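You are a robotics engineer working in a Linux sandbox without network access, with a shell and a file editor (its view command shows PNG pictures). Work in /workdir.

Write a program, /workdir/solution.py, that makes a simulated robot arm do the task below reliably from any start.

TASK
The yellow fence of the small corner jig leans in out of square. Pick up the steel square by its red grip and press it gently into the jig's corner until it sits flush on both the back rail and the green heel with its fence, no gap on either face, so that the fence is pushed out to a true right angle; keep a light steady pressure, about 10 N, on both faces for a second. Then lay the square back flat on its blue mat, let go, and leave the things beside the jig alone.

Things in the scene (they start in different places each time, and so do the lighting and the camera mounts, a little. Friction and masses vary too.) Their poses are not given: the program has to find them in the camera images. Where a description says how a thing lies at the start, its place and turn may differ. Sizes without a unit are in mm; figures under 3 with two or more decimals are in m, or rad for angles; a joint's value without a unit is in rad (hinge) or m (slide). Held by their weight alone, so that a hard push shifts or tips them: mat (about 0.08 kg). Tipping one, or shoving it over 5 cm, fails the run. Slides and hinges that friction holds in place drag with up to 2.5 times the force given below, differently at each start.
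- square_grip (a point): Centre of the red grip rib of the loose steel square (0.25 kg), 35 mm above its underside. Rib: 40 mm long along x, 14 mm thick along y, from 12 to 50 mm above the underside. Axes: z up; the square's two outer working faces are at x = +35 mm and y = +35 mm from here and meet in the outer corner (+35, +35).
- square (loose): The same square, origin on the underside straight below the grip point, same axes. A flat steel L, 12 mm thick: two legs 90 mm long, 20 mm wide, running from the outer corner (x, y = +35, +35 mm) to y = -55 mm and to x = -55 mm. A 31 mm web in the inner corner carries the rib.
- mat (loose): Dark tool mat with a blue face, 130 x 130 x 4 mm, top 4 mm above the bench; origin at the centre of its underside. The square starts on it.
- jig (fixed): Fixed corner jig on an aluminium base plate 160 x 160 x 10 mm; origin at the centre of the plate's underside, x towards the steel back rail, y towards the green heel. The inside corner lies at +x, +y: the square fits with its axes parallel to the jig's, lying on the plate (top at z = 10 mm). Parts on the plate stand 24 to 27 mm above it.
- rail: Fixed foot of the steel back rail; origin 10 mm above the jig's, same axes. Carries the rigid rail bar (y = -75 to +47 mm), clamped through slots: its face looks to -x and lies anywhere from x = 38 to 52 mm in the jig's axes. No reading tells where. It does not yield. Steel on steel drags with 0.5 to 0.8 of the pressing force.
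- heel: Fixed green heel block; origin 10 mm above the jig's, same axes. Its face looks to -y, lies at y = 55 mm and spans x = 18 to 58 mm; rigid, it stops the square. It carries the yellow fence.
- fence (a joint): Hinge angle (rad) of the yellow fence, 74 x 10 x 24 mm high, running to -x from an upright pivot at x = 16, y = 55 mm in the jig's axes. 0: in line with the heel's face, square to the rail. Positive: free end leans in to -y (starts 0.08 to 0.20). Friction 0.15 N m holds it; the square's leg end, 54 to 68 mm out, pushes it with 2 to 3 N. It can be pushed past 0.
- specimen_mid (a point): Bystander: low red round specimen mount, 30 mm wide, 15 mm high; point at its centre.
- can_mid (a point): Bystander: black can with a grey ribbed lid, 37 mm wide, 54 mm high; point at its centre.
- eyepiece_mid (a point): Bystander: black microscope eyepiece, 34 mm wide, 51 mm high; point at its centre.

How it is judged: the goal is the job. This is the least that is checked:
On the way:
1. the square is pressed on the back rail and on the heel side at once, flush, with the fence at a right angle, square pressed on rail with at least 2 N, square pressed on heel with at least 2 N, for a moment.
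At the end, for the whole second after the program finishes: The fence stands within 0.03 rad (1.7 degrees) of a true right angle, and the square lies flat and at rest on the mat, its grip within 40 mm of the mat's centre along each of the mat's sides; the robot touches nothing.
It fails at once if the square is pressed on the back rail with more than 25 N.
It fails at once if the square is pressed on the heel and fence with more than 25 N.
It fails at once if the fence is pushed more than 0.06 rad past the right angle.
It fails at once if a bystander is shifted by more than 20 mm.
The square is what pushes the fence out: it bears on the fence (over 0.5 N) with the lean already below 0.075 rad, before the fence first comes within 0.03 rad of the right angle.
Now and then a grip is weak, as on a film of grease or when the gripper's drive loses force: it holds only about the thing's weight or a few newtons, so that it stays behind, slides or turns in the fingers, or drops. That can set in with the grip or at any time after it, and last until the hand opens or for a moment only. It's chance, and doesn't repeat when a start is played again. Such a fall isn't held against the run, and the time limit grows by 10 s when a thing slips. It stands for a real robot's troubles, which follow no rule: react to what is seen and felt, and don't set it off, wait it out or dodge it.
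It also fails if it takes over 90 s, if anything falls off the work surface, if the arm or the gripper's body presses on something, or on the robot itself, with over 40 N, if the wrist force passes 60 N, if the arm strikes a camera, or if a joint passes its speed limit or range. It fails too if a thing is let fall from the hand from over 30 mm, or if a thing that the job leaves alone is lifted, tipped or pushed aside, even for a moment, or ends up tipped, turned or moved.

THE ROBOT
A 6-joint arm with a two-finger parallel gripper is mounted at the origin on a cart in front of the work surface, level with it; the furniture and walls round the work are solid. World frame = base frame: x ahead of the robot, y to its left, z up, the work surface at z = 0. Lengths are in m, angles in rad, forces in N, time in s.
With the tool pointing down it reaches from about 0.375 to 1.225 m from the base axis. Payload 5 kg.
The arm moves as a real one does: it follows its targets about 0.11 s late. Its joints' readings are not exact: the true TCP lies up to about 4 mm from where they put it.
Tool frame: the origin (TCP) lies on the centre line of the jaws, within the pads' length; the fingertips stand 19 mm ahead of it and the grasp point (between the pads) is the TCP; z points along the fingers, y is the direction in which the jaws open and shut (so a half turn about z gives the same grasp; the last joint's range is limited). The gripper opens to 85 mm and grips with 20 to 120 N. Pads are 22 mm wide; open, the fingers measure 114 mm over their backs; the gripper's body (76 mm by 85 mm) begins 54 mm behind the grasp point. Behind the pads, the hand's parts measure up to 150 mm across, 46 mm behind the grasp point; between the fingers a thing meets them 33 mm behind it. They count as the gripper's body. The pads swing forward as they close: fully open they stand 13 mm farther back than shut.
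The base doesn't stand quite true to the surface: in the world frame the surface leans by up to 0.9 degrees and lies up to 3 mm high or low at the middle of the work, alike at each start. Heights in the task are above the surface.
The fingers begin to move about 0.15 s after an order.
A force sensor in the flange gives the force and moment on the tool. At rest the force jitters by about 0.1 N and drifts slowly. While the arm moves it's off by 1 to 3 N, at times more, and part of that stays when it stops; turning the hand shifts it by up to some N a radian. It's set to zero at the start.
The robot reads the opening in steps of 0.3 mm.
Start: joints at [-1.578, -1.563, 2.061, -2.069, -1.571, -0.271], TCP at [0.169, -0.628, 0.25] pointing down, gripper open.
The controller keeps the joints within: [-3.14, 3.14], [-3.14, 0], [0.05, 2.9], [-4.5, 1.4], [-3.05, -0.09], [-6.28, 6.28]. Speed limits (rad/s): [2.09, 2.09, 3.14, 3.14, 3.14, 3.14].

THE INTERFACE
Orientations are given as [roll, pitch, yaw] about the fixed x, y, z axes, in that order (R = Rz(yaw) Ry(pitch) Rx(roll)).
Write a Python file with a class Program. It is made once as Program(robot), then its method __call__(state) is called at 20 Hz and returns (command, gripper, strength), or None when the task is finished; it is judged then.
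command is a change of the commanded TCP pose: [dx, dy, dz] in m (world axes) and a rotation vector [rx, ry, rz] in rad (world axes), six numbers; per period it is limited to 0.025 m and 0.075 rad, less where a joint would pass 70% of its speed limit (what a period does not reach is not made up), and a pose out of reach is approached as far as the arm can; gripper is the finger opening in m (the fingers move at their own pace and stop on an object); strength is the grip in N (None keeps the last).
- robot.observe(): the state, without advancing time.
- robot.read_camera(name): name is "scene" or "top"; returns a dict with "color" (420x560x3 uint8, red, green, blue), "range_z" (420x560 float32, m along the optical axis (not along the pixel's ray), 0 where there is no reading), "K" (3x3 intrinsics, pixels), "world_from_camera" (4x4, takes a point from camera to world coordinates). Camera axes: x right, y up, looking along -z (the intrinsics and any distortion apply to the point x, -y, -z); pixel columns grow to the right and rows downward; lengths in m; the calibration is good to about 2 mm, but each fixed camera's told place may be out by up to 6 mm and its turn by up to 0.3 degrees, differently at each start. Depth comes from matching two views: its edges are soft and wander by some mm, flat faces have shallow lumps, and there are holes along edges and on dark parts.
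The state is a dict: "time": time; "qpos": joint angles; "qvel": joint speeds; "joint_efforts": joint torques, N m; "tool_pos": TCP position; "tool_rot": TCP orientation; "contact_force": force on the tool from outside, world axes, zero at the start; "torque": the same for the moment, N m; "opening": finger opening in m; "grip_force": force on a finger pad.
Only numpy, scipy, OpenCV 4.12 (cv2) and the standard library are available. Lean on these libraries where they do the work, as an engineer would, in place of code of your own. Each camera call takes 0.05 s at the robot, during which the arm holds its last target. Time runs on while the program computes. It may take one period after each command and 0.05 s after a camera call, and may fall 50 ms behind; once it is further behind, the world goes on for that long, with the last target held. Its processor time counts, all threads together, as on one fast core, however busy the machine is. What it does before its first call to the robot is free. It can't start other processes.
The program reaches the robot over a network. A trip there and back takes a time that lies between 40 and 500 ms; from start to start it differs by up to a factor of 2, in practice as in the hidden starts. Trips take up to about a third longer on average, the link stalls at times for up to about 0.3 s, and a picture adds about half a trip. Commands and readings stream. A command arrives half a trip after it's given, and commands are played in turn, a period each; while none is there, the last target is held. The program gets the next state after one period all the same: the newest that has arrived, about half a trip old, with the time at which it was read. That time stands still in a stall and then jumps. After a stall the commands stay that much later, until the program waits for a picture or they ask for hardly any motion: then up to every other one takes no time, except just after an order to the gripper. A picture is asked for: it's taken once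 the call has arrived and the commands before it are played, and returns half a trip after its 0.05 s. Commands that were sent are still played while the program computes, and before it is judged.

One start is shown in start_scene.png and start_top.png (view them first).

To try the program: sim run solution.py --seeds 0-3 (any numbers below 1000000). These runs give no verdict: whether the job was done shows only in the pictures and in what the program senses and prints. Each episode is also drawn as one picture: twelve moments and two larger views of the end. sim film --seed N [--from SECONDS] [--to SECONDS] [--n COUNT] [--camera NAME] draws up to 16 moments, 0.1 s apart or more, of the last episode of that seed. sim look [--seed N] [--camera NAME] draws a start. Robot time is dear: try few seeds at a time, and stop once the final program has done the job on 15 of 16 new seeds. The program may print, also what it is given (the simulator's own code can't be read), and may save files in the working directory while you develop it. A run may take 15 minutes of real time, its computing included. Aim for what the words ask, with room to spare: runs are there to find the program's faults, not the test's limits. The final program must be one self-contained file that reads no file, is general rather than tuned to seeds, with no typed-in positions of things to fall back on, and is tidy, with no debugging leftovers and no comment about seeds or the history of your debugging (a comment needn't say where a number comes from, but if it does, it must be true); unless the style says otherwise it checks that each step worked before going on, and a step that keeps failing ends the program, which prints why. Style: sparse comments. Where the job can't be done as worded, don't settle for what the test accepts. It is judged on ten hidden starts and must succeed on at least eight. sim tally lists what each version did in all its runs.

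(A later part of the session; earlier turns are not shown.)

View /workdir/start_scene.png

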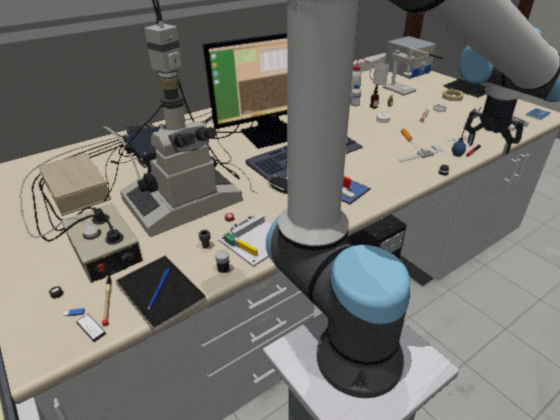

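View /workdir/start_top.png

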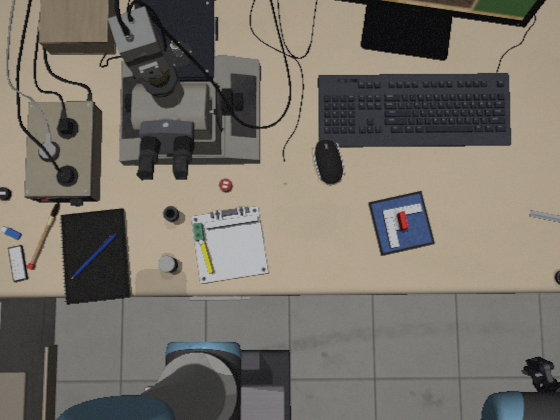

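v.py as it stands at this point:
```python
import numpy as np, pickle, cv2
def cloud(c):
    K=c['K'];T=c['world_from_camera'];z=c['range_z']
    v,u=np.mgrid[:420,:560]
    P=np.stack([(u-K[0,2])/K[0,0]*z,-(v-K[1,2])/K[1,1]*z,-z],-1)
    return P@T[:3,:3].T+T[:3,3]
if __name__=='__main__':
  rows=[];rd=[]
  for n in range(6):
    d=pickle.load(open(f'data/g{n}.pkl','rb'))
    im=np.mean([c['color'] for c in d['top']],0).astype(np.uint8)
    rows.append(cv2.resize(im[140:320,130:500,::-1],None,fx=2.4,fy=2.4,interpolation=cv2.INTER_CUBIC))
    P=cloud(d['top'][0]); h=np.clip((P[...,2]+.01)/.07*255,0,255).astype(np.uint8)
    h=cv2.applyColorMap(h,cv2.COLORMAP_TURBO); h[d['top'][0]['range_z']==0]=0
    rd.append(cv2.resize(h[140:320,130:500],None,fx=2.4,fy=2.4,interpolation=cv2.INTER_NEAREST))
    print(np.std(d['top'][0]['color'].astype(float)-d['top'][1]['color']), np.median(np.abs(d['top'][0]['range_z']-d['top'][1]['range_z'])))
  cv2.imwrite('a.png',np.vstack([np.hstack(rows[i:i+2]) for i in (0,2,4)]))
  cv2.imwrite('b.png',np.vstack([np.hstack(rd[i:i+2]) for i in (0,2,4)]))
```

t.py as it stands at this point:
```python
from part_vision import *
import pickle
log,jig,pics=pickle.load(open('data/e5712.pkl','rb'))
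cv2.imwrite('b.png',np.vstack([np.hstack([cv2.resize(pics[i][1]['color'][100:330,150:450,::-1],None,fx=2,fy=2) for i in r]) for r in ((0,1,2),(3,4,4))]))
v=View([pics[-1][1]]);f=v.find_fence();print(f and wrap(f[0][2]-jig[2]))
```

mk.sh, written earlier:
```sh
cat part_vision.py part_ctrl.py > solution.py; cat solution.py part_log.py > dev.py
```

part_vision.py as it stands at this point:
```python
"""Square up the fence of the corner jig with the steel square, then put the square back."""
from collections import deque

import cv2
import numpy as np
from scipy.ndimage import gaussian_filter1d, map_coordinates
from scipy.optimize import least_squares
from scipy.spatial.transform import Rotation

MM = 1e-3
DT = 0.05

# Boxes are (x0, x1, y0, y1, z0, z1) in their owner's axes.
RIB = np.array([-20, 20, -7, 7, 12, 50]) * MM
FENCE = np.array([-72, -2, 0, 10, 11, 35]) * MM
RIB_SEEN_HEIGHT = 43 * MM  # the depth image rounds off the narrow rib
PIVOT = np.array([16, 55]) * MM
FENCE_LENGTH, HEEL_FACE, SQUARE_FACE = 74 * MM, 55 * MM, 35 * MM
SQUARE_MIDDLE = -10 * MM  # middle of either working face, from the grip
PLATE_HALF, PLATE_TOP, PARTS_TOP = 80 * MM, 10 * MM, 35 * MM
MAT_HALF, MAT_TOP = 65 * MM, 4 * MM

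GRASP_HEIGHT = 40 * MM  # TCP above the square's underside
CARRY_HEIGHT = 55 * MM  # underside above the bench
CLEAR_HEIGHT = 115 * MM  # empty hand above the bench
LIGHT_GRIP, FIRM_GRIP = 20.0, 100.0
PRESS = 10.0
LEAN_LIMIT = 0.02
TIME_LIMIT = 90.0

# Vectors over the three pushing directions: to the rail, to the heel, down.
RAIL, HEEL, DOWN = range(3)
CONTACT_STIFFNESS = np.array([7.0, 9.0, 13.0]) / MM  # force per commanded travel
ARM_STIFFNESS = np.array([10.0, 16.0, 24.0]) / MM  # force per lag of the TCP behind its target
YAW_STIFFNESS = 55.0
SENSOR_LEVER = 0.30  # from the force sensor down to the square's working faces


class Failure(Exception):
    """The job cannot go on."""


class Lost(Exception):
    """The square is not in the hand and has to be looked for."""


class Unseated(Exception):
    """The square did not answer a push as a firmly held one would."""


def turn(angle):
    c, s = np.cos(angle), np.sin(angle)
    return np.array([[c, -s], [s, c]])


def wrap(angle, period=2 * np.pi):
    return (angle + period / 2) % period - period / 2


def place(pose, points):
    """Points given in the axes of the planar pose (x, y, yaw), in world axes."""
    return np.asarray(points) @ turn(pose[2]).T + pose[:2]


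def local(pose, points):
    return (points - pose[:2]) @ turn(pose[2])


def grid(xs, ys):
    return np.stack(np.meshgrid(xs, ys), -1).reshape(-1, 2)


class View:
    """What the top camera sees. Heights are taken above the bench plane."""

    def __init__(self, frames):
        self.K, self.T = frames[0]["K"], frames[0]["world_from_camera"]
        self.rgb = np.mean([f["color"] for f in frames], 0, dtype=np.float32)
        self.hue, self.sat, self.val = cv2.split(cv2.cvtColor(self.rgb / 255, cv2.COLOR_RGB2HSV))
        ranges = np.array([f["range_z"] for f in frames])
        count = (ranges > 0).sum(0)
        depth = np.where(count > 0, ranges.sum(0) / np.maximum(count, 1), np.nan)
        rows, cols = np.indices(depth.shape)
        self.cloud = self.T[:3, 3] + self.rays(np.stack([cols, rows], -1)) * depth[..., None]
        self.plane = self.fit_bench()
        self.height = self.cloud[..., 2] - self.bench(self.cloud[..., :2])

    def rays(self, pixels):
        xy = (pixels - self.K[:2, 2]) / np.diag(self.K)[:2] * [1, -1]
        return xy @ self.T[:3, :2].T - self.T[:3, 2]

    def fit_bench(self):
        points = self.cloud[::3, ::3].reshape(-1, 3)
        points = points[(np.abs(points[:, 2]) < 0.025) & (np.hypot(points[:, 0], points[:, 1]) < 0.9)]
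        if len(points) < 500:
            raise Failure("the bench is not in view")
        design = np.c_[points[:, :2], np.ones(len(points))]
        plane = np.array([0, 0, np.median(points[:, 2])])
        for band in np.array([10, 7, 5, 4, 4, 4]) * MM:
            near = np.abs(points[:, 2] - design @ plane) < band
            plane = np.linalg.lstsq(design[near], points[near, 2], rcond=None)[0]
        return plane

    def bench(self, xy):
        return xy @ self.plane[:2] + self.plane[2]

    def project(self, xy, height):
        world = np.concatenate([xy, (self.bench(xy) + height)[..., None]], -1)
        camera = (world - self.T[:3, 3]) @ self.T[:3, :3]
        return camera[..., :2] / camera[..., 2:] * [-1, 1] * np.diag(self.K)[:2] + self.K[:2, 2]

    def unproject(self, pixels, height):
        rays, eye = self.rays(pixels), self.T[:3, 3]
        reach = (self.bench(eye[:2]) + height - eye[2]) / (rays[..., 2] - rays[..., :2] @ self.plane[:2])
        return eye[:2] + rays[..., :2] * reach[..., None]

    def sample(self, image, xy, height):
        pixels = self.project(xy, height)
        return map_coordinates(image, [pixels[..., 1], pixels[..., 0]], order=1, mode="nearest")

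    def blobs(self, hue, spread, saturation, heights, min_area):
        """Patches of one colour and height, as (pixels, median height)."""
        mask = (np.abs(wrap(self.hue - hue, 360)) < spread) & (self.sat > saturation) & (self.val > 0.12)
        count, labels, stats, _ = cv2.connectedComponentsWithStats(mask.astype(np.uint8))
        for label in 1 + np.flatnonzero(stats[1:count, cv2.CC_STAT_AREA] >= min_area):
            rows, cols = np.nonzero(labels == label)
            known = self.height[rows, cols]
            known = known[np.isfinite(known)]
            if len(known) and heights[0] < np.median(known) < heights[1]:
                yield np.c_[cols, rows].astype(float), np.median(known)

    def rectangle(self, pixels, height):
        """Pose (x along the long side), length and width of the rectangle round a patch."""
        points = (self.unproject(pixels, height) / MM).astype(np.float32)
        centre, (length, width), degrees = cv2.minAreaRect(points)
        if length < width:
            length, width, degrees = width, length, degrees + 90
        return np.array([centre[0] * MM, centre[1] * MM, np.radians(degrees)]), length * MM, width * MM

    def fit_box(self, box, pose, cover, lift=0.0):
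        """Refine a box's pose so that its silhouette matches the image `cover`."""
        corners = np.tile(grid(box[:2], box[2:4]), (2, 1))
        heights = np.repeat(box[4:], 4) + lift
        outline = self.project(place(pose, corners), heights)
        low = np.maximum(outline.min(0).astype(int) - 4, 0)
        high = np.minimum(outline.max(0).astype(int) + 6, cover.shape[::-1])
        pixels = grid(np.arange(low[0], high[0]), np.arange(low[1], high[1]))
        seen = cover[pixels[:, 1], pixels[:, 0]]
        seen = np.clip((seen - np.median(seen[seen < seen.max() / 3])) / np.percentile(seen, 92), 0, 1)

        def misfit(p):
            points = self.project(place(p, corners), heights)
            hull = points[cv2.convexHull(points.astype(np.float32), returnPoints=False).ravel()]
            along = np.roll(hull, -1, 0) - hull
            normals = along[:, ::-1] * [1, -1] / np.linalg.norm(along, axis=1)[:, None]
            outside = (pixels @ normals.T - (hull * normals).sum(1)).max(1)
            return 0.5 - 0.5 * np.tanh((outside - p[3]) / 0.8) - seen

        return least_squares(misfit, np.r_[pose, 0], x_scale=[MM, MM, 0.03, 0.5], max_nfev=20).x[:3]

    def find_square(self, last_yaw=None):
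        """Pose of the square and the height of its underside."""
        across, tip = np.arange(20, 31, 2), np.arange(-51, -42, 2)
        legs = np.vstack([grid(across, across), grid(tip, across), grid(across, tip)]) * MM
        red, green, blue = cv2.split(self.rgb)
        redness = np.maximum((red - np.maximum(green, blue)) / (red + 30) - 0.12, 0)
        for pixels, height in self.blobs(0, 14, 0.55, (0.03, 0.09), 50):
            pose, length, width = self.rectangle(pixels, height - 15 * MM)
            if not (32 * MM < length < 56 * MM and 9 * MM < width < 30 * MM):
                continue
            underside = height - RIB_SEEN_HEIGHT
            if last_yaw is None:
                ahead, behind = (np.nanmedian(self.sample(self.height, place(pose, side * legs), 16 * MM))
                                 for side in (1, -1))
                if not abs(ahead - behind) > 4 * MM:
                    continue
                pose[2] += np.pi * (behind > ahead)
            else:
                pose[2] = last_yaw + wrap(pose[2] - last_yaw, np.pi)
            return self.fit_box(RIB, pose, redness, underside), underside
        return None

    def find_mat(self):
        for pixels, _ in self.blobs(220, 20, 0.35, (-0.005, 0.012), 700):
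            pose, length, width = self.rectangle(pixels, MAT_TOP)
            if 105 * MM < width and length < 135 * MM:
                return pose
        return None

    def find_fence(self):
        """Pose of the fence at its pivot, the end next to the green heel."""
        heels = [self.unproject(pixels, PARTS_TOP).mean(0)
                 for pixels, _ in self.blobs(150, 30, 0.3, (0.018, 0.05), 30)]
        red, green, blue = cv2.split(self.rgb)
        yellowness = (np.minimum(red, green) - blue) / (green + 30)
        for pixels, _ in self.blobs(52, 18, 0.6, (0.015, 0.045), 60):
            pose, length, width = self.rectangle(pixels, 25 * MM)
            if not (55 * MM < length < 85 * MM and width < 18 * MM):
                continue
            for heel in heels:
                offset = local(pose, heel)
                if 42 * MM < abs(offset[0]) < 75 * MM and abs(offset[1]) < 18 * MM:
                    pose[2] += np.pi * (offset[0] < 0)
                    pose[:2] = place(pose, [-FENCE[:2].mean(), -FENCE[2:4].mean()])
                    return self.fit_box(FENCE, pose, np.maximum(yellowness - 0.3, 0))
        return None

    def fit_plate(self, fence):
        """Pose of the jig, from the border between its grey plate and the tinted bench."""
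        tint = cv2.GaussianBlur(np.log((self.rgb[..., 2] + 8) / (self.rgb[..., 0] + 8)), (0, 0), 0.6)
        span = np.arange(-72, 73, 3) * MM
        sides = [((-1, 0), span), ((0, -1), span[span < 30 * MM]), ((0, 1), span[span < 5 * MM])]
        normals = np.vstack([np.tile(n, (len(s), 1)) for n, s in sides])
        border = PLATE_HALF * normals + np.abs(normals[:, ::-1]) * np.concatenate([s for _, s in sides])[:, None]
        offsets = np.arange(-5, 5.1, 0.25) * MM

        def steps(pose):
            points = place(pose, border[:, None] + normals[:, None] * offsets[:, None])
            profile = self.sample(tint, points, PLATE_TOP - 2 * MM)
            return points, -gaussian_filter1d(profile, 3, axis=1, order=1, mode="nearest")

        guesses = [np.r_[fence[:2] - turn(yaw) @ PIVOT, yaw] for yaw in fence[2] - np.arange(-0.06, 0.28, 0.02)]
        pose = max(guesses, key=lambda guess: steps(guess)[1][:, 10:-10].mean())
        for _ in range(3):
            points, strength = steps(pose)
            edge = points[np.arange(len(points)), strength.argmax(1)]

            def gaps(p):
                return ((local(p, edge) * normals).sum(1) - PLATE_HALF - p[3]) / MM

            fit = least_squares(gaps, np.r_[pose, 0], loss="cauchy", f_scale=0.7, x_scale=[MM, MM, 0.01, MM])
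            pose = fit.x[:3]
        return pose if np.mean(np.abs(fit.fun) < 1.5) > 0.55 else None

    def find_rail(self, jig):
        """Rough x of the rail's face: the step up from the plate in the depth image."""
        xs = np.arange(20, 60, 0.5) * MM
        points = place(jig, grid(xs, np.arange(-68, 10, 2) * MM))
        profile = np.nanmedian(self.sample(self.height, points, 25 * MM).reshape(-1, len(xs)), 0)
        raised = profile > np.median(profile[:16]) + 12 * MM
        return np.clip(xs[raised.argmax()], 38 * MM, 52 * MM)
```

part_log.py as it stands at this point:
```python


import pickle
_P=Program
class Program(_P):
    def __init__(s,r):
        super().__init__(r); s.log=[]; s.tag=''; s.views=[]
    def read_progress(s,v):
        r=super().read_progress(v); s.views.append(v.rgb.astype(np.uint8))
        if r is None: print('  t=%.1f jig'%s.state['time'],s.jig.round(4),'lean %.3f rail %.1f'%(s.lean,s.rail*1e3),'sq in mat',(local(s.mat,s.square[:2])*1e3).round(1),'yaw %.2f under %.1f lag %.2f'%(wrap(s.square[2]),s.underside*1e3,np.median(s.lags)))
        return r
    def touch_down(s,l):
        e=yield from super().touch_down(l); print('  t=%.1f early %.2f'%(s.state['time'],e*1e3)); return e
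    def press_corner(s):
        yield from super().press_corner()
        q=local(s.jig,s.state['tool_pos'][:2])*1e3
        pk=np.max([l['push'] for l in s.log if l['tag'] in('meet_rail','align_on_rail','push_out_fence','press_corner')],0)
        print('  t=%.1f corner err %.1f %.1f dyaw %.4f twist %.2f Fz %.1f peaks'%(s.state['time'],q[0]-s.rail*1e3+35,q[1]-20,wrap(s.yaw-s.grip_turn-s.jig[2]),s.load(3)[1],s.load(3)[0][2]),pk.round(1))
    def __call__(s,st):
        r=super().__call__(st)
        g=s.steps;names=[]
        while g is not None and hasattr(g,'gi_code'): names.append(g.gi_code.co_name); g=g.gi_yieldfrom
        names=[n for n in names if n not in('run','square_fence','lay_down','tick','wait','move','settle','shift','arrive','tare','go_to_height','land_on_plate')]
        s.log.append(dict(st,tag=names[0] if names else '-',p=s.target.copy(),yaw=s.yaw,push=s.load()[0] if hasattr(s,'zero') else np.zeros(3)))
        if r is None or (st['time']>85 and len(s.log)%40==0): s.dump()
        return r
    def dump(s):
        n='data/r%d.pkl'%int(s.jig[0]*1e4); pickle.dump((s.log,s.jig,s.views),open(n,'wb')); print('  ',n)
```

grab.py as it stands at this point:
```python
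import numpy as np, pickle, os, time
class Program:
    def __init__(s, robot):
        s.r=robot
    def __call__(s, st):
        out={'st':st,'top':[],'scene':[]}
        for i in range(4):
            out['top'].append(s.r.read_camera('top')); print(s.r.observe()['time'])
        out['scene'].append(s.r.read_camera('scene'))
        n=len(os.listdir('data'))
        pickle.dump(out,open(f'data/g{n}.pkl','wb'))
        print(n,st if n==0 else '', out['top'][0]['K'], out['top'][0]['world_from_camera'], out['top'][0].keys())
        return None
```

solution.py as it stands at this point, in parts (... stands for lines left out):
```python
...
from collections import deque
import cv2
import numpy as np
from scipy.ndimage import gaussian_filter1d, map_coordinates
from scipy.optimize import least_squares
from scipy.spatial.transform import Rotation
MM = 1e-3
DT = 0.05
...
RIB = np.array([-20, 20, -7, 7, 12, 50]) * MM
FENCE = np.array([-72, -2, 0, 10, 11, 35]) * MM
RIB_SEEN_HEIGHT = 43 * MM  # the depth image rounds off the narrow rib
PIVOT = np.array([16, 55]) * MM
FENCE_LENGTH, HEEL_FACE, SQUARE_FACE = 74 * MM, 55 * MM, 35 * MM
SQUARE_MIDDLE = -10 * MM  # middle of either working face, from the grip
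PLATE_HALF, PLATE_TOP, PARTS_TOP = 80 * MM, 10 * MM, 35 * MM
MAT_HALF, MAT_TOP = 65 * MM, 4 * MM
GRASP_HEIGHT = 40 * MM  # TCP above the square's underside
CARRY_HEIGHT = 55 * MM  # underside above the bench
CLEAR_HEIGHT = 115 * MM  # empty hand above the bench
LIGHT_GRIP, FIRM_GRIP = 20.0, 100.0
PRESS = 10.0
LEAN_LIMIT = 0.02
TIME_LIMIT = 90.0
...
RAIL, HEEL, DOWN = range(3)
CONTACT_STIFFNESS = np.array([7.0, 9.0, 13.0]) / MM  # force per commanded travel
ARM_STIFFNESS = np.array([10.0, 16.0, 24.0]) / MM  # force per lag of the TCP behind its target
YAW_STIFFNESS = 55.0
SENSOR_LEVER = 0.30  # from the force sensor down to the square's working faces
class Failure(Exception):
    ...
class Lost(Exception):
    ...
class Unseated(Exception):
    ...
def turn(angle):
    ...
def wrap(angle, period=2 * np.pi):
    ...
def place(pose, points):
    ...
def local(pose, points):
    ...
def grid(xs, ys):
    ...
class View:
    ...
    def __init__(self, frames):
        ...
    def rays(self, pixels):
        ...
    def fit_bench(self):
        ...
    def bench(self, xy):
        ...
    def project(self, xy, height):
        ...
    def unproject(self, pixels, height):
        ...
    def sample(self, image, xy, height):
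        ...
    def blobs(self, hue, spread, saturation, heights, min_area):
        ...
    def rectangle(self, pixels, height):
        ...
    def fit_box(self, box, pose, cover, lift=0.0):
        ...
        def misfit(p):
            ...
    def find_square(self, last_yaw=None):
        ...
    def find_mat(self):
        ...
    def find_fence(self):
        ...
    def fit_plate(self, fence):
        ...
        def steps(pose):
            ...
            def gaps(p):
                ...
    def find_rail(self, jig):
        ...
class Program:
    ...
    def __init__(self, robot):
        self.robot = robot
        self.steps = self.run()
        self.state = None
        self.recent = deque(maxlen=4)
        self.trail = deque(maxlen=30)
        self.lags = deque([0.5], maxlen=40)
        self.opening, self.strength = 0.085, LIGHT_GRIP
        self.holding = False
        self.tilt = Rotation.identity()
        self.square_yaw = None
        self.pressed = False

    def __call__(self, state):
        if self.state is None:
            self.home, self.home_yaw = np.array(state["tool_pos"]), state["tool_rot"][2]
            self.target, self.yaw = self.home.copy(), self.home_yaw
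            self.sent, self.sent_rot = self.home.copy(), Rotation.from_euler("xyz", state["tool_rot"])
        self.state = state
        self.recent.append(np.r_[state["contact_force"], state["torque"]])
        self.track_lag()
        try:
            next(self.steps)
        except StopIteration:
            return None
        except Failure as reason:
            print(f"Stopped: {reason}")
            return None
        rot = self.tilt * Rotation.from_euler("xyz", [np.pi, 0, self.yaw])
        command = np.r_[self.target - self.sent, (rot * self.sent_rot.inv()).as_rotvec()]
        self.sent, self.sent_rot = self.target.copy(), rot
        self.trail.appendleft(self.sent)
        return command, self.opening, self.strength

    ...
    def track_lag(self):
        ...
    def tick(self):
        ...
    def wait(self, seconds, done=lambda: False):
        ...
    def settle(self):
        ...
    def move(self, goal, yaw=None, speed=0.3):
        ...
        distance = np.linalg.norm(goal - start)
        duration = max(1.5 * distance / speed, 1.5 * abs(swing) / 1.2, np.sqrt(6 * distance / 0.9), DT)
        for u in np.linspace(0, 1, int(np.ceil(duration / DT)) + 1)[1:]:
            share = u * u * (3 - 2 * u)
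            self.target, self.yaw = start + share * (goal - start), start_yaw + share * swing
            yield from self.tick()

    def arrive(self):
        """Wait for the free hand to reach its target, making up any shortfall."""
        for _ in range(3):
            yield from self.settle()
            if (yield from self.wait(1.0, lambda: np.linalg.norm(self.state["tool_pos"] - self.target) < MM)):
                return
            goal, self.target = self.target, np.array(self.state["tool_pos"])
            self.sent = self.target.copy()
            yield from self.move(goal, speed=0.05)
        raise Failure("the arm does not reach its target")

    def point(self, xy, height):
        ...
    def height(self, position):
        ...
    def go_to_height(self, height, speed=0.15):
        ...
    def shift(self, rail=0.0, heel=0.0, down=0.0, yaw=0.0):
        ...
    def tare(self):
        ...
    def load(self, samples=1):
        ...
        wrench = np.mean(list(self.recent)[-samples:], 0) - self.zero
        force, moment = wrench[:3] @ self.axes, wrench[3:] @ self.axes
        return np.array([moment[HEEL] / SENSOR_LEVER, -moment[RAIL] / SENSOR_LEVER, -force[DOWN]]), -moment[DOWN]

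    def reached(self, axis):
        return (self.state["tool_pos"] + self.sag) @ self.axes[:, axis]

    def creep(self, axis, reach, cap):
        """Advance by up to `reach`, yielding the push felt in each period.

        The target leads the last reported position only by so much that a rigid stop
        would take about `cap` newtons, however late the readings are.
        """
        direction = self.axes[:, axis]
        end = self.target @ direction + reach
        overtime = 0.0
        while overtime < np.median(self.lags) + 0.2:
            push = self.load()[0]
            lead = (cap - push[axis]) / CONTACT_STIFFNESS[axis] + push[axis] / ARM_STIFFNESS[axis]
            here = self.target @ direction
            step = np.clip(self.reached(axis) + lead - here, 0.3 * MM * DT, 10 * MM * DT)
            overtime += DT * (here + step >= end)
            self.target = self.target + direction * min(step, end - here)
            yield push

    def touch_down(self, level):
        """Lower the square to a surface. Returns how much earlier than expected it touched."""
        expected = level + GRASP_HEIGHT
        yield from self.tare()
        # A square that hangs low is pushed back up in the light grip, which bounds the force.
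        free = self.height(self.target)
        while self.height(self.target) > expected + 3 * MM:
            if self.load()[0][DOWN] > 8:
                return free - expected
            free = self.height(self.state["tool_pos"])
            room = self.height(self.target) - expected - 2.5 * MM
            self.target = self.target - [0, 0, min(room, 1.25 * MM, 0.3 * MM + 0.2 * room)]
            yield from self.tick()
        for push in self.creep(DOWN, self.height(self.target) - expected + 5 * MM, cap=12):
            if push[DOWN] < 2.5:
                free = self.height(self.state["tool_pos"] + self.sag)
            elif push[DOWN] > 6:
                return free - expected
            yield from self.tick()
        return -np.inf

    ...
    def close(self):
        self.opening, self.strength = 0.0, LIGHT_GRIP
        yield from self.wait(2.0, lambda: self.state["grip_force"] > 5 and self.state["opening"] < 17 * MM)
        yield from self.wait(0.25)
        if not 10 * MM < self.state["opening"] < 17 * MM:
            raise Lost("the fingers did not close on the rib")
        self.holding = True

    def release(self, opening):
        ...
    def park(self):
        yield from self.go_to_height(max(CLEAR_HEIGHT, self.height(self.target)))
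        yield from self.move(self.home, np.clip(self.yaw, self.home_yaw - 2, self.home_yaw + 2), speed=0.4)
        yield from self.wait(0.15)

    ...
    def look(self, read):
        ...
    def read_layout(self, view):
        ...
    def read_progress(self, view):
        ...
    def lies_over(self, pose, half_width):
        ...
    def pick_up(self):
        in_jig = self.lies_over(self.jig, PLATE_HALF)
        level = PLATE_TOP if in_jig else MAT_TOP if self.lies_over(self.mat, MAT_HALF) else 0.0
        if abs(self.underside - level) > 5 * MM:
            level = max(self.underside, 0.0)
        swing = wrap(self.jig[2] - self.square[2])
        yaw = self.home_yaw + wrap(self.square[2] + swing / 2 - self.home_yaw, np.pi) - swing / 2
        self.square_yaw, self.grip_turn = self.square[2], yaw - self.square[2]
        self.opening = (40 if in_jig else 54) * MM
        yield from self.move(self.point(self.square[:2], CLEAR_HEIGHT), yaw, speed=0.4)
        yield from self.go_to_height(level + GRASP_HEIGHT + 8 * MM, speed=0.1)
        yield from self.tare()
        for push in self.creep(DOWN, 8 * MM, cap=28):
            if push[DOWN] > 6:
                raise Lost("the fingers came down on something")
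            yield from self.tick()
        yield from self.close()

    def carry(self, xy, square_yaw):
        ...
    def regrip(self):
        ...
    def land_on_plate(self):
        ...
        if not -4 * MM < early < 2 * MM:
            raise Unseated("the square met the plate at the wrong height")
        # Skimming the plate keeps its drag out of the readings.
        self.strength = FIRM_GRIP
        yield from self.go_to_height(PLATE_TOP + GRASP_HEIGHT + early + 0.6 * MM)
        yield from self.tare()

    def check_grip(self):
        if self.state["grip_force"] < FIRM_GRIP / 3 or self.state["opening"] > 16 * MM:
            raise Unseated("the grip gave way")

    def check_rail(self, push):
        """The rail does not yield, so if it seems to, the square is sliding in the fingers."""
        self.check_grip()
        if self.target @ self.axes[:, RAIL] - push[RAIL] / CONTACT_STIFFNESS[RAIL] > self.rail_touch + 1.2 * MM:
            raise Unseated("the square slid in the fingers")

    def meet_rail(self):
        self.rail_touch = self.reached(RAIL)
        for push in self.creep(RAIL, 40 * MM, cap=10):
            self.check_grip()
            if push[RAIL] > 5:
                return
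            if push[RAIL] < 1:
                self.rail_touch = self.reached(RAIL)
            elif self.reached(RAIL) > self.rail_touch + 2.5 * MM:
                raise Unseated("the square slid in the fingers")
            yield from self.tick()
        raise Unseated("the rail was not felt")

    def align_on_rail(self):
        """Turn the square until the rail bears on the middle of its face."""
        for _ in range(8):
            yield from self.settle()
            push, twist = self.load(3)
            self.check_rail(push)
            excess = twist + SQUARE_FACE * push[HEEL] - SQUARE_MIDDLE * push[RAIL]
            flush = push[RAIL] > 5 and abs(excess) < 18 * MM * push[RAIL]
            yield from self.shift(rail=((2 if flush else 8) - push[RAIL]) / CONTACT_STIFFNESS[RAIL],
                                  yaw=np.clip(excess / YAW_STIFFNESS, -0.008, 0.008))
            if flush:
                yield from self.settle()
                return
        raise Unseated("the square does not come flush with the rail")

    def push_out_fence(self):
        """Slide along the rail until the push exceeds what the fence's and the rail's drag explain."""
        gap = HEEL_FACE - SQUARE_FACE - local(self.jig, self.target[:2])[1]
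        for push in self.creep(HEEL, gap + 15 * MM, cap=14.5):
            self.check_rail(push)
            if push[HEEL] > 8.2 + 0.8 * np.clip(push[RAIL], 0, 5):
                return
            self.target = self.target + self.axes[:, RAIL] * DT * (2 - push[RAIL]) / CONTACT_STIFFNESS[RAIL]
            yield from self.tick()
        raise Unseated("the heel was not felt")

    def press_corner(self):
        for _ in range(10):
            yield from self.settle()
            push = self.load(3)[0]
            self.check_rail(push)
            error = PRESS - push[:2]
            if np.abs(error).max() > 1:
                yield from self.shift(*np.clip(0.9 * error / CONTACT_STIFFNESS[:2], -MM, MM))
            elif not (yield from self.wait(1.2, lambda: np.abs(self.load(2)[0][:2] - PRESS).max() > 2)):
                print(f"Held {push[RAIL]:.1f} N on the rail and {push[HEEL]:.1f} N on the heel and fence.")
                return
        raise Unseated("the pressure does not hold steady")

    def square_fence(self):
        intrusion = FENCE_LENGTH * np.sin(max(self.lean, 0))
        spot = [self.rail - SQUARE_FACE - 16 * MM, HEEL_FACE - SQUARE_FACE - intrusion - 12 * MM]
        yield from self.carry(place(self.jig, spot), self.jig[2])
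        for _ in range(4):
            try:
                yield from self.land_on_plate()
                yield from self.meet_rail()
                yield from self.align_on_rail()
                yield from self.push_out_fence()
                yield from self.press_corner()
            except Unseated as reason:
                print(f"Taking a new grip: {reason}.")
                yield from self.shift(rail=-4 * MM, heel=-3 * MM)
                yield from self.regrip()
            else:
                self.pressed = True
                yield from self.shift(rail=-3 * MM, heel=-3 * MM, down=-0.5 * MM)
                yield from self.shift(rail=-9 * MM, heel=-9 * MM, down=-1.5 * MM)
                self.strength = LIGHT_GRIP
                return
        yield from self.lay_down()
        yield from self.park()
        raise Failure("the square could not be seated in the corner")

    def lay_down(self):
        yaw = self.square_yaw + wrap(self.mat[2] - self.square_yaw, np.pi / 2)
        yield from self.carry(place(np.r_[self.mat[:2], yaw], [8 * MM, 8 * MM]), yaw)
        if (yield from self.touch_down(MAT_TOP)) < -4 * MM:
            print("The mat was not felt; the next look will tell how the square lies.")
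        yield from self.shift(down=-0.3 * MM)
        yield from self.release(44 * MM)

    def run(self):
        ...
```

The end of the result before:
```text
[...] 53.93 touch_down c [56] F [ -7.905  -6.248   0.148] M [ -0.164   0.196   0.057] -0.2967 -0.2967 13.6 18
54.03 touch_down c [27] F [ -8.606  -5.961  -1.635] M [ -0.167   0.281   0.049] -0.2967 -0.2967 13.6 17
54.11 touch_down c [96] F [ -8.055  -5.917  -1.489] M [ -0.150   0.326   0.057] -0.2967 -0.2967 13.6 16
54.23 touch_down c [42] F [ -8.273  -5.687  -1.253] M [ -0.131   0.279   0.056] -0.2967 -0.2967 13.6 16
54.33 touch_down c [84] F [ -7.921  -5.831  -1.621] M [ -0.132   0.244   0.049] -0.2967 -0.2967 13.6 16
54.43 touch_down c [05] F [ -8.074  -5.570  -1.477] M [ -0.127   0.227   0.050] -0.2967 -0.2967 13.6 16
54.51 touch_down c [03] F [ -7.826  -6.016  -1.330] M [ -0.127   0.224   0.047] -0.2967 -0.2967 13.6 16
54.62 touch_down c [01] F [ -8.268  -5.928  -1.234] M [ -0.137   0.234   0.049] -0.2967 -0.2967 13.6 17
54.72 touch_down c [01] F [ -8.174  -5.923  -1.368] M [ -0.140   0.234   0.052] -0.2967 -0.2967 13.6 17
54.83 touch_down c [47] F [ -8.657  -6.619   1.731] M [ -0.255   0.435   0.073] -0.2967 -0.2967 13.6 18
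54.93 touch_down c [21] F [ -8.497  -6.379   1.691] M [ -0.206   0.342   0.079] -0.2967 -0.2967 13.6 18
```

```bash
cd /workdir; python3 - <<'E'
s=open('part_vision.py').read()
a=s.index("LIGHT_GRIP, FIRM");b=s.index("class Failure")
s=s[:a]+'''LANDING_PITCH = 0.11
SKIM = 1.0 * MM  # over the plate; pressing on the rail bends the arm down by most of this
LIGHT_GRIP, FIRM_GRIP = 20.0, 70.0
PRESS = 10.0
LEAN_LIMIT = 0.02
TIME_LIMIT = 90.0

RAIL, HEEL, DOWN = range(3)  # the directions of pushing
STIFFNESS = np.array([7.5, 11.0]) / MM  # of arm and grip, against rail and heel
YAW_STIFFNESS = 55.0
SENSOR_LEVER = 0.30  # from the force sensor down to the square's working faces


'''+s[b:]
s=s.replace("FENCE_LENGTH, HEEL_FACE, SQUARE_FACE = 74 * MM, 55 * MM, 35 * MM\n","FENCE_LENGTH, HEEL_FACE = 74 * MM, 55 * MM\nSQUARE_FACE, LEG_REACH = 35 * MM, 55 * MM\n")
open('part_vision.py','w').write(s)

s=open('part_ctrl.py').read()
def rep(a,b):
    global s
    assert s.count(a)==1,a
    s=s.replace(a,b)
def block(a,b,new):
    global s
    i=s.index(a);j=s.index(b,i); s=s[:i]+new+s[j:]
rep("        self.square_yaw = None\n","        self.pitch = 0.0\n        self.square_yaw = None\n")
rep("[np.pi, 0, self.yaw]","[np.pi, self.pitch, self.yaw]")
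block("    def move(","    def arrive",'''    def move(self, goal, yaw=None, pitch=None, speed=0.3, via=None):
        """A smooth move, straight or bent towards `via`."""
        start, angles = self.target, np.array([self.yaw, self.pitch])
        swing = np.array([self.yaw if yaw is None else yaw, self.pitch if pitch is None else pitch]) - angles
        via = (start + goal) / 2 if via is None else via
        distance = np.linalg.norm(via - start) + np.linalg.norm(goal - via)
        duration = max(1.5 * distance / speed, np.sqrt(6 * distance / 0.9), *np.abs(swing) * [1.25, 4.5], DT)
        for u in np.linspace(0, 1, int(np.ceil(duration / DT)) + 1)[1:]:
            share = u * u * (3 - 2 * u)
            self.target = (1 - share) ** 2 * start + 2 * share * (1 - share) * via + share ** 2 * goal
            self.yaw, self.pitch = angles + share * swing
            yield from self.tick()

''')
block("    def creep(","    # Hand",'''    def creep(self, axis, reach, lead):
        """Advance by up to `reach`, yielding the push felt in each period.

        The target stays within `lead` of the last reported position, and closer under load,
        which bounds the force at a stop however late the readings are.
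        """
        direction = self.axes[:, axis]
        end = self.target @ direction + reach
        overtime = 0.0
        while overtime < np.median(self.lags) + 0.15:
            push = self.load()[0]
            here = self.target @ direction
            allowed = self.reached(axis) + lead * (1 - max(push[axis], 0) / 35) - here
            step = np.clip(allowed, 0.3 * MM * DT, 18 * MM * DT)
            overtime += DT * (here + step >= end)
            self.target = self.target + direction * min(step, end - here)
            yield push

    def touch_down(self, xy, level):
        """Lower the pitched square to a surface. Returns the hand's height at contact, or
        None if that shows the square to have moved in the fingers.

        A flat landing is too stiff for a quick descent. Pitched, a square that hangs low
        meets the surface with the end of a leg and turns in the fingers instead.
        """
        expected = level + GRASP_HEIGHT
        rocking = LEG_REACH * LANDING_PITCH
        yield from self.tare()
        for push in self.creep(DOWN, self.height(self.target) - expected - rocking - 1.5 * MM, 0.8 * rocking):
            if push[DOWN] > 3.5 or np.hypot(*push[:2]) > 0.7:
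                return None
            yield from self.tick()
        self.strength = FIRM_GRIP
        yield from self.move(self.point(xy, expected + 2.5 * MM), pitch=0.0)
        yield from self.settle()
        if self.load(3)[0][DOWN] > 4:
            return None
        self.take_zero()
        free = self.height(self.target)
        for push in self.creep(DOWN, 6 * MM, 0.45 * MM):
            if push[DOWN] < 1.5:
                free = self.height(self.state["tool_pos"] + self.sag)
            elif push[DOWN] > 3.5:
                return free
            yield from self.tick()
        return None

''')
block("    def tare(","    def load",'''    def take_zero(self):
        self.zero = np.mean(self.recent, 0)
        self.sag = self.target - self.state["tool_pos"]

    def tare(self):
        yield from self.arrive()
        self.take_zero()

''')
rep('''            raise Lost("the fingers did not close''','''            yield from self.release(40 * MM)
            raise Lost("the fingers did not close''')
rep("np.clip(self.yaw, self.home_yaw - 2, self.home_yaw + 2), speed=0.4)","np.clip(self.yaw, self.home_yaw - 2, self.home_yaw + 2), 0.0, speed=0.4)")
rep('''        if abs(self.underside - level) > 5 * MM:
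            level = max(self.underside, 0.0)
''','''        askew = abs(self.underside - level) > 5 * MM
        if askew:
            level = max(self.underside, 0.0)
''')
block("        yield from self.go_to_height(level + GRASP_HEIGHT + 8","    def check_grip",'''        yield from self.go_to_height(level + GRASP_HEIGHT + askew * 8 * MM, speed=0.1)
        yield from self.tare()
        if askew:
            for push in self.creep(DOWN, 8 * MM, 0.8 * MM):
                if push[DOWN] > 5:
                    yield from self.shift(down=-6 * MM)
                    break
                yield from self.tick()
        yield from self.close()

    def carry(self, xy, square_yaw):
        """Bring the square over a spot, by way of the jig's open side, pitched for landing."""
        height = CARRY_HEIGHT + GRASP_HEIGHT
        yield from self.go_to_height(height, speed=0.1)
        yield from self.wait(0.3)
        goal = xy - turn(square_yaw)[:, 0] * GRASP_HEIGHT * LANDING_PITCH
        via = place(self.jig, np.minimum(local(self.jig, goal), local(self.jig, self.target[:2])))
        yaw = self.yaw + wrap(square_yaw + self.grip_turn - self.yaw)
        pitch = -LANDING_PITCH * np.cos(self.grip_turn)
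        for _ in self.move(self.point(goal, height), yaw, pitch, speed=0.22, via=self.point(via, height)):
            yield
            self.square_yaw = self.state["tool_rot"][2] - self.grip_turn
        self.square_yaw = square_yaw

    def regrip(self, xy):
        """Let the square settle flat on the plate and take it again."""
        yield from self.release(24 * MM)
        yield from self.move(self.point(xy, PLATE_TOP + GRASP_HEIGHT), pitch=0.0, speed=0.04)
        yield from self.arrive()
        yield from self.close()
        self.strength = FIRM_GRIP
        yield from self.shift(down=-SKIM - 0.5 * MM)

    def land_on_plate(self, xy):
        contact = yield from self.touch_down(xy, PLATE_TOP)
        if contact is not None:
            # Skimming the plate keeps its drag out of the readings.
            yield from self.go_to_height(contact + SKIM)
        elif self.height(self.target) < PLATE_TOP + GRASP_HEIGHT + 18 * MM:
            print("Taking a new grip: the square met the plate at the wrong height.")
            yield from self.regrip(xy)
        else:
            yield from self.release(30 * MM)
            raise Lost("the square hung far out of the fingers")

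''')
block("    def check_rail","    def meet_rail",'''    def rail_position(self, push):
        return self.target @ self.axes[:, RAIL] - push[RAIL] / STIFFNESS[RAIL]

    def check_rail(self, push, slack=1.0 * MM):
        """The rail does not yield, so if it seems to, the square is sliding in the fingers."""
        self.check_grip()
        if self.rail_position(push) > self.rail_touch + slack:
            raise Unseated("the square slid in the fingers")

''')
rep("        self.rail_touch = self.reached(RAIL)\n        for push in self.creep(RAIL, 40 * MM, cap=10):","        yield from self.tare()\n        self.rail_touch = self.reached(RAIL)\n        for push in self.creep(RAIL, 40 * MM, 1.35 * MM):")
rep('''            self.check_rail(push)
            excess''','''            self.check_rail(push, slack=2 * MM)
            excess''')
rep('''            if flush:
                yield from self.settle()
''','''            if flush:
                yield from self.settle()
                self.rail_touch = self.rail_position(self.load(3)[0])
''')
rep("cap=14.5","1.3 * MM")
block("    def press_corner","    def square_fence",'''    def press_corner(self):
        gain, last_error = np.full(2, 0.9), np.zeros(2)
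        for _ in range(10):
            yield from self.settle()
            push = self.load(3)[0]
            self.check_rail(push)
            error = PRESS - push[:2]
            if np.abs(error).max() > 1:
                gain[error * last_error < -1] *= 0.6
                last_error = error
                yield from self.shift(*np.clip(gain * error / STIFFNESS, -MM, MM))
            elif not (yield from self.wait(1.2, lambda: np.abs(self.load(2)[0][:2] - PRESS).max() > 2)):
                print(f"Held {push[RAIL]:.1f} N on the rail and {push[HEEL]:.1f} N on the heel and fence.")
                return
        raise Unseated("the pressure does not hold steady")

''')
s=s.replace("CONTACT_STIFFNESS","STIFFNESS")
rep('''        spot = [self.rail - SQUARE_FACE - 16 * MM, HEEL_FACE - SQUARE_FACE - intrusion - 12 * MM]
        yield from self.carry(place(self.jig, spot), self.jig[2])
        for _ in range(4):
            try:
                yield from self.land_on_plate()
''','''        spot = place(self.jig, np.array([self.rail - 16 * MM, HEEL_FACE - intrusion - 12 * MM]) - SQUARE_FACE)
        yield from self.carry(spot, self.jig[2])
        yield from self.land_on_plate(spot)
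        for _ in range(5):
            try:
''')
rep("yield from self.regrip()","yield from self.regrip(self.target[:2])")
rep("                self.strength = LIGHT_GRIP\n                return","                return")
block("        yield from self.carry(place(np.r_[self.mat","    def run",'''        spot = place(np.r_[self.mat[:2], yaw], [8 * MM, 8 * MM])
        yield from self.carry(spot, yaw)
        if (yield from self.touch_down(spot, MAT_TOP)) is None:
            print("The square met the mat at the wrong height; the next look will tell how it lies.")
        yield from self.release(44 * MM)

''')
open('part_ctrl.py','w').write(s)
s=open('part_log.py').read()
block("    def touch_down","    def press_corner",'''    def touch_down(s,xy,l):
        n=len(s.log); e=yield from super().touch_down(xy,l); print('  t=%.1f early'%(s.state['time']),e and round((e-l-GRASP_HEIGHT)*1e3,2),'hand %.1f pitch %.2f'%((s.height(s.target)-l-GRASP_HEIGHT)*1e3,s.pitch)); return e
''')
open('part_log.py','w').write(s)
E
sh mk.sh; sim run dev.py --seeds 0-3
```

```text
seed 0: ran (53.16 s, 0.07 s of it while the program computed)
  peaks (forces smoothed over 0.04 s; joint_speed as a share of its limit): {'wrist_N': 14.68, 'joint_speed': 0.32}
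  printed:
      t=0.0 jig [ 0.609  -0.0836  5.981 ] lean 0.085 rail 48.0 sq in mat [ 17.7 -17. ] yaw -0.11 under 3.3 lag 0.50
      t=15.7 early 0.66 hand 0.1 pitch 0.00
    Held 9.4 N on the rail and 10.3 N on the heel and fence.
      t=36.3 corner err 0.3 2.8 dyaw 0.0039 twist -0.08 Fz 4.1 peaks [ 9.4 14.1  6.6]
      t=47.5 early 0.61 hand 0.1 pitch 0.00
      t=50.9 jig [ 0.609  -0.0836  5.981 ] lean 0.002 rail 48.0 sq in mat [ 5.2 -8. ] yaw -0.25 under 3.6 lag 0.40
    Done: the fence leans by 0.002 rad and the square is back on its mat.
       data/r6089.pkl
seed 1: stopped at 18.82 s: the arm or the gripper's body pressed on something with over 40 N (arm wrist2 on microscope_c3) (18.82 s, 0.07 s of it while the program computed)
  peaks (forces smoothed over 0.04 s; joint_speed as a share of its limit): {'wrist_N': 7.12, 'joint_speed': 0.33}
  printed:
      t=0.0 jig [ 0.5363 -0.0204  0.0261] lean 0.169 rail 43.5 sq in mat [ 8.5 -6.3] yaw 0.16 under 5.4 lag 0.50
      t=14.3 early -0.04 hand -0.5 pitch 0.00
seed 2: ran (46.44 s, 0.07 s of it while the program computed)
  peaks (forces smoothed over 0.04 s; joint_speed as a share of its limit): {'wrist_N': 13.99, 'joint_speed': 0.45}
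  printed:
      t=0.0 jig [ 0.5713 -0.104   6.0728] lean 0.161 rail 43.5 sq in mat [ 7.  11.4] yaw 1.23 under 1.1 lag 0.50
      t=14.7 early 0.32 hand -0.2 pitch 0.00
    Held 9.3 N on the rail and 10.5 N on the heel and fence.
      t=31.4 corner err -6.6 1.2 dyaw -0.0008 twist -0.10 Fz 3.1 peaks [ 9.3 13.6  5.9]
      t=41.0 early 0.77 hand 0.2 pitch 0.00
      t=44.4 jig [ 0.5713 -0.104   6.0728] lean -0.000 rail 43.5 sq in mat [  6.3 -14.6] yaw -0.21 under 1.7 lag 0.35
    Done: the fence leans by -0.000 rad and the square is back on its mat.
       data/r5712.pkl
seed 3: ran (51.52 s, 0.07 s of it while the program computed)
  peaks (forces smoothed over 0.04 s; joint_speed as a share of its limit): {'wrist_N': 14.55, 'joint_speed': 0.31}
  printed:
      t=0.0 jig [ 0.5489 -0.0841  0.0136] lean 0.152 rail 41.0 sq in mat [ 8.6 -2.3] yaw -0.17 under 5.1 lag 0.50
      t=13.7 early 1.37 hand 0.8 pitch 0.00
    Held 10.0 N on the rail and 10.3 N on the heel and fence.
      t=36.0 corner err 4.2 8.8 dyaw -0.0038 twist -0.13 Fz 4.0 peaks [10.  13.1  6.8]
      t=46.0 early 0.72 hand 0.2 pitch 0.00
      t=49.5 jig [ 0.5489 -0.0841  0.0136] lean -0.005 rail 41.0 sq in mat [-0.2 -6.1] yaw 0.04 under 3.8 lag 0.35
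    Done: the fence leans by -0.005 rad and the square is back on its mat.
       data/r5489.pkl
seed 0 drawn, picture: /workdir/pics/film_15_0.png
seed 1 drawn, picture: /workdir/pics/film_15_1.png
seed 2 drawn, picture: /workdir/pics/film_15_2.png
seed 3 drawn, picture: /workdir/pics/film_15_3.png
4 run
```

View /workdir/pics/film_15_1.png

```bash
cd /workdir; cat > t.py <<'E'
from v import *
S=2000
def canvas(): return np.zeros((800,800,3),np.uint8)
A,B,C=canvas(),canvas(),canvas()
for n in range(6):
  d=pickle.load(open(f'data/g{n}.pkl','rb'))
  for c in d['top'][:1]+d['scene']:
    P=cloud(c)[c['range_z']>0];col=c['color'][c['range_z']>0][:,::-1]
    m=(P[:,0]>.45)&(P[:,0]<.85)&(abs(P[:,1]-.03)<.2)&(P[:,2]>.03)&(P[:,2]<.7);P=P[m]
    col=np.array([(0,255,0) if c is d['scene'][0] else (255,255,255)])
    if n>1: continue
    o=np.argsort(P[:,2]);P=P[o]
    hc=cv2.applyColorMap((np.clip(P[:,2]/.5,0,1)*255).astype(np.uint8),cv2.COLORMAP_TURBO)[:,0]
    for dx in (0,1):
     for dy in (0,1):
      A[np.clip(((.85-P[:,0])*S).astype(int)+dx,0,799),np.clip(((.23-P[:,1])*S).astype(int)+dy,0,799)]=hc
    B[np.clip(((.65-P[:,2])*1200).astype(int),0,799),((P[:,0]-.45)*1200).astype(int)]=col
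    k=P[:,0]<.7
    C[np.clip(((.65-P[k,2])*1200).astype(int),0,799),((.23-P[k,1])*1200).astype(int)]=col
for v_ in np.arange(.45,.85,.05):
  y=int((.85-v_)*S);cv2.line(A,(0,y),(800,y),(70,)*3);cv2.putText(A,'%.2f'%v_,(0,y),0,.4,(255,)*3)
  x=int((v_-.45)*1200);cv2.line(B,(x,0),(x,800),(70,)*3);cv2.putText(B,'%.2f'%v_,(x,12),0,.4,(255,)*3)
for v_ in np.arange(-.15,.23,.05):
  x=int((.23-v_)*S);cv2.line(A,(x,0),(x,800),(70,)*3);cv2.putText(A,'%.2f'%v_,(x,12),0,.4,(255,)*3)
  x=int((.23-v_)*1200);cv2.line(C,(x,0),(x,800),(70,)*3);cv2.putText(C,'%.2f'%v_,(x,12),0,.4,(255,)*3)
for z in np.arange(0,.65,.05):
  y=int((.65-z)*1200)
  for I in(B,C):cv2.line(I,(0,y),(800,y),(70,)*3);cv2.putText(I,'%.2f'%z,(0,y),0,.4,(255,)*3)
cv2.imwrite('b.png',np.hstack([A,B[:,:490],C[:,:490]]))
E
python3 t.py; sim film --seed 1 --from 17 --to 18.8 --n 2 --camera top; sim film --seed 1 --from 18 --to 18.8 --n 1 --camera scene
```

View /workdir/b.png

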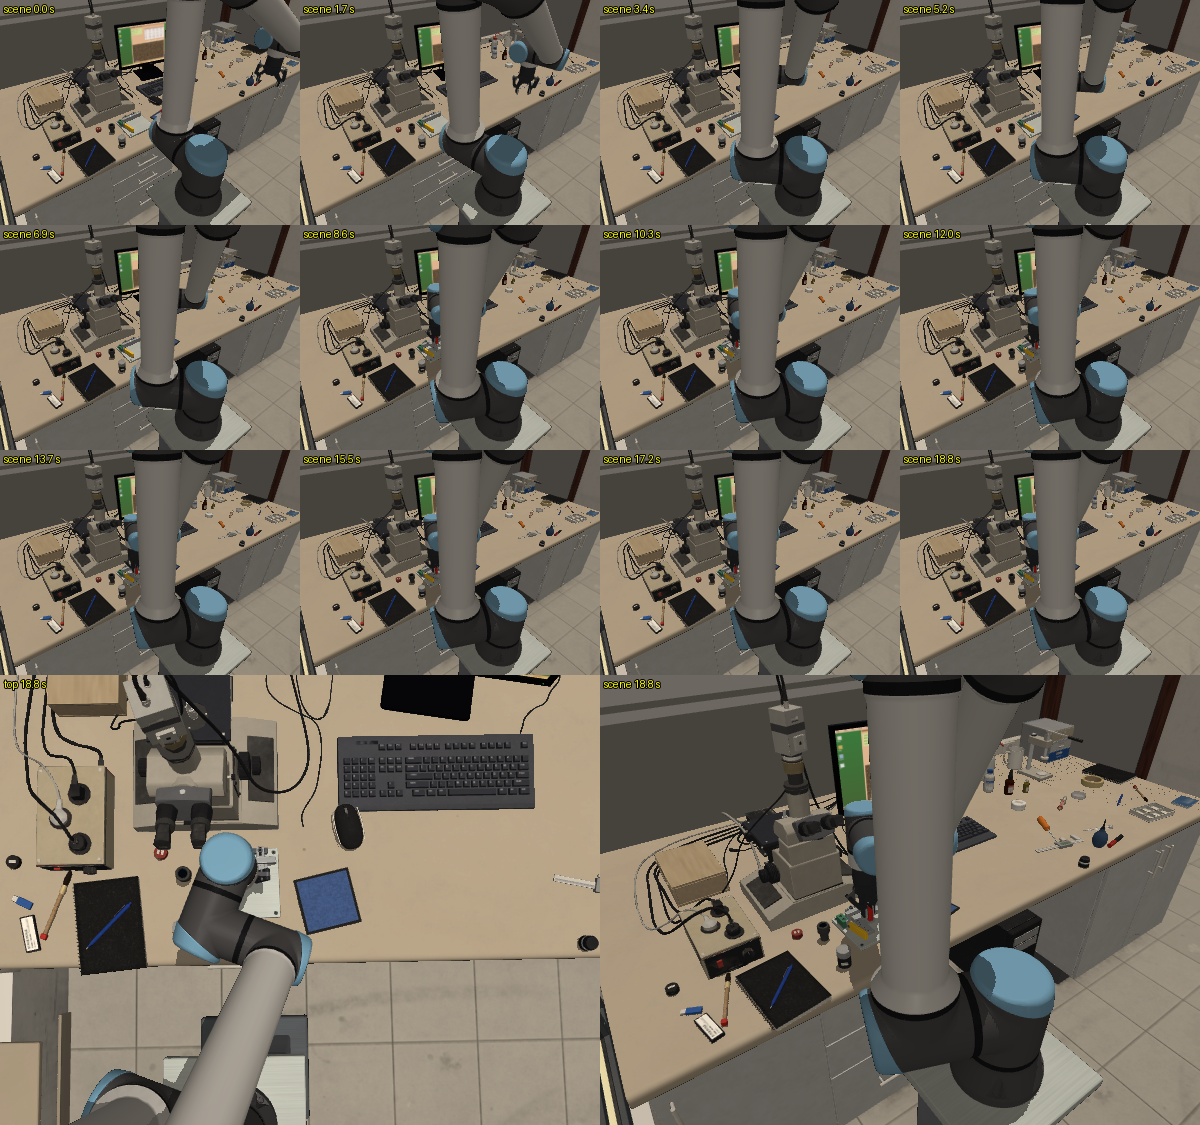

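```text
picture: /workdir/pics/part_0_1.png
picture: /workdir/pics/part_1_1.png
```

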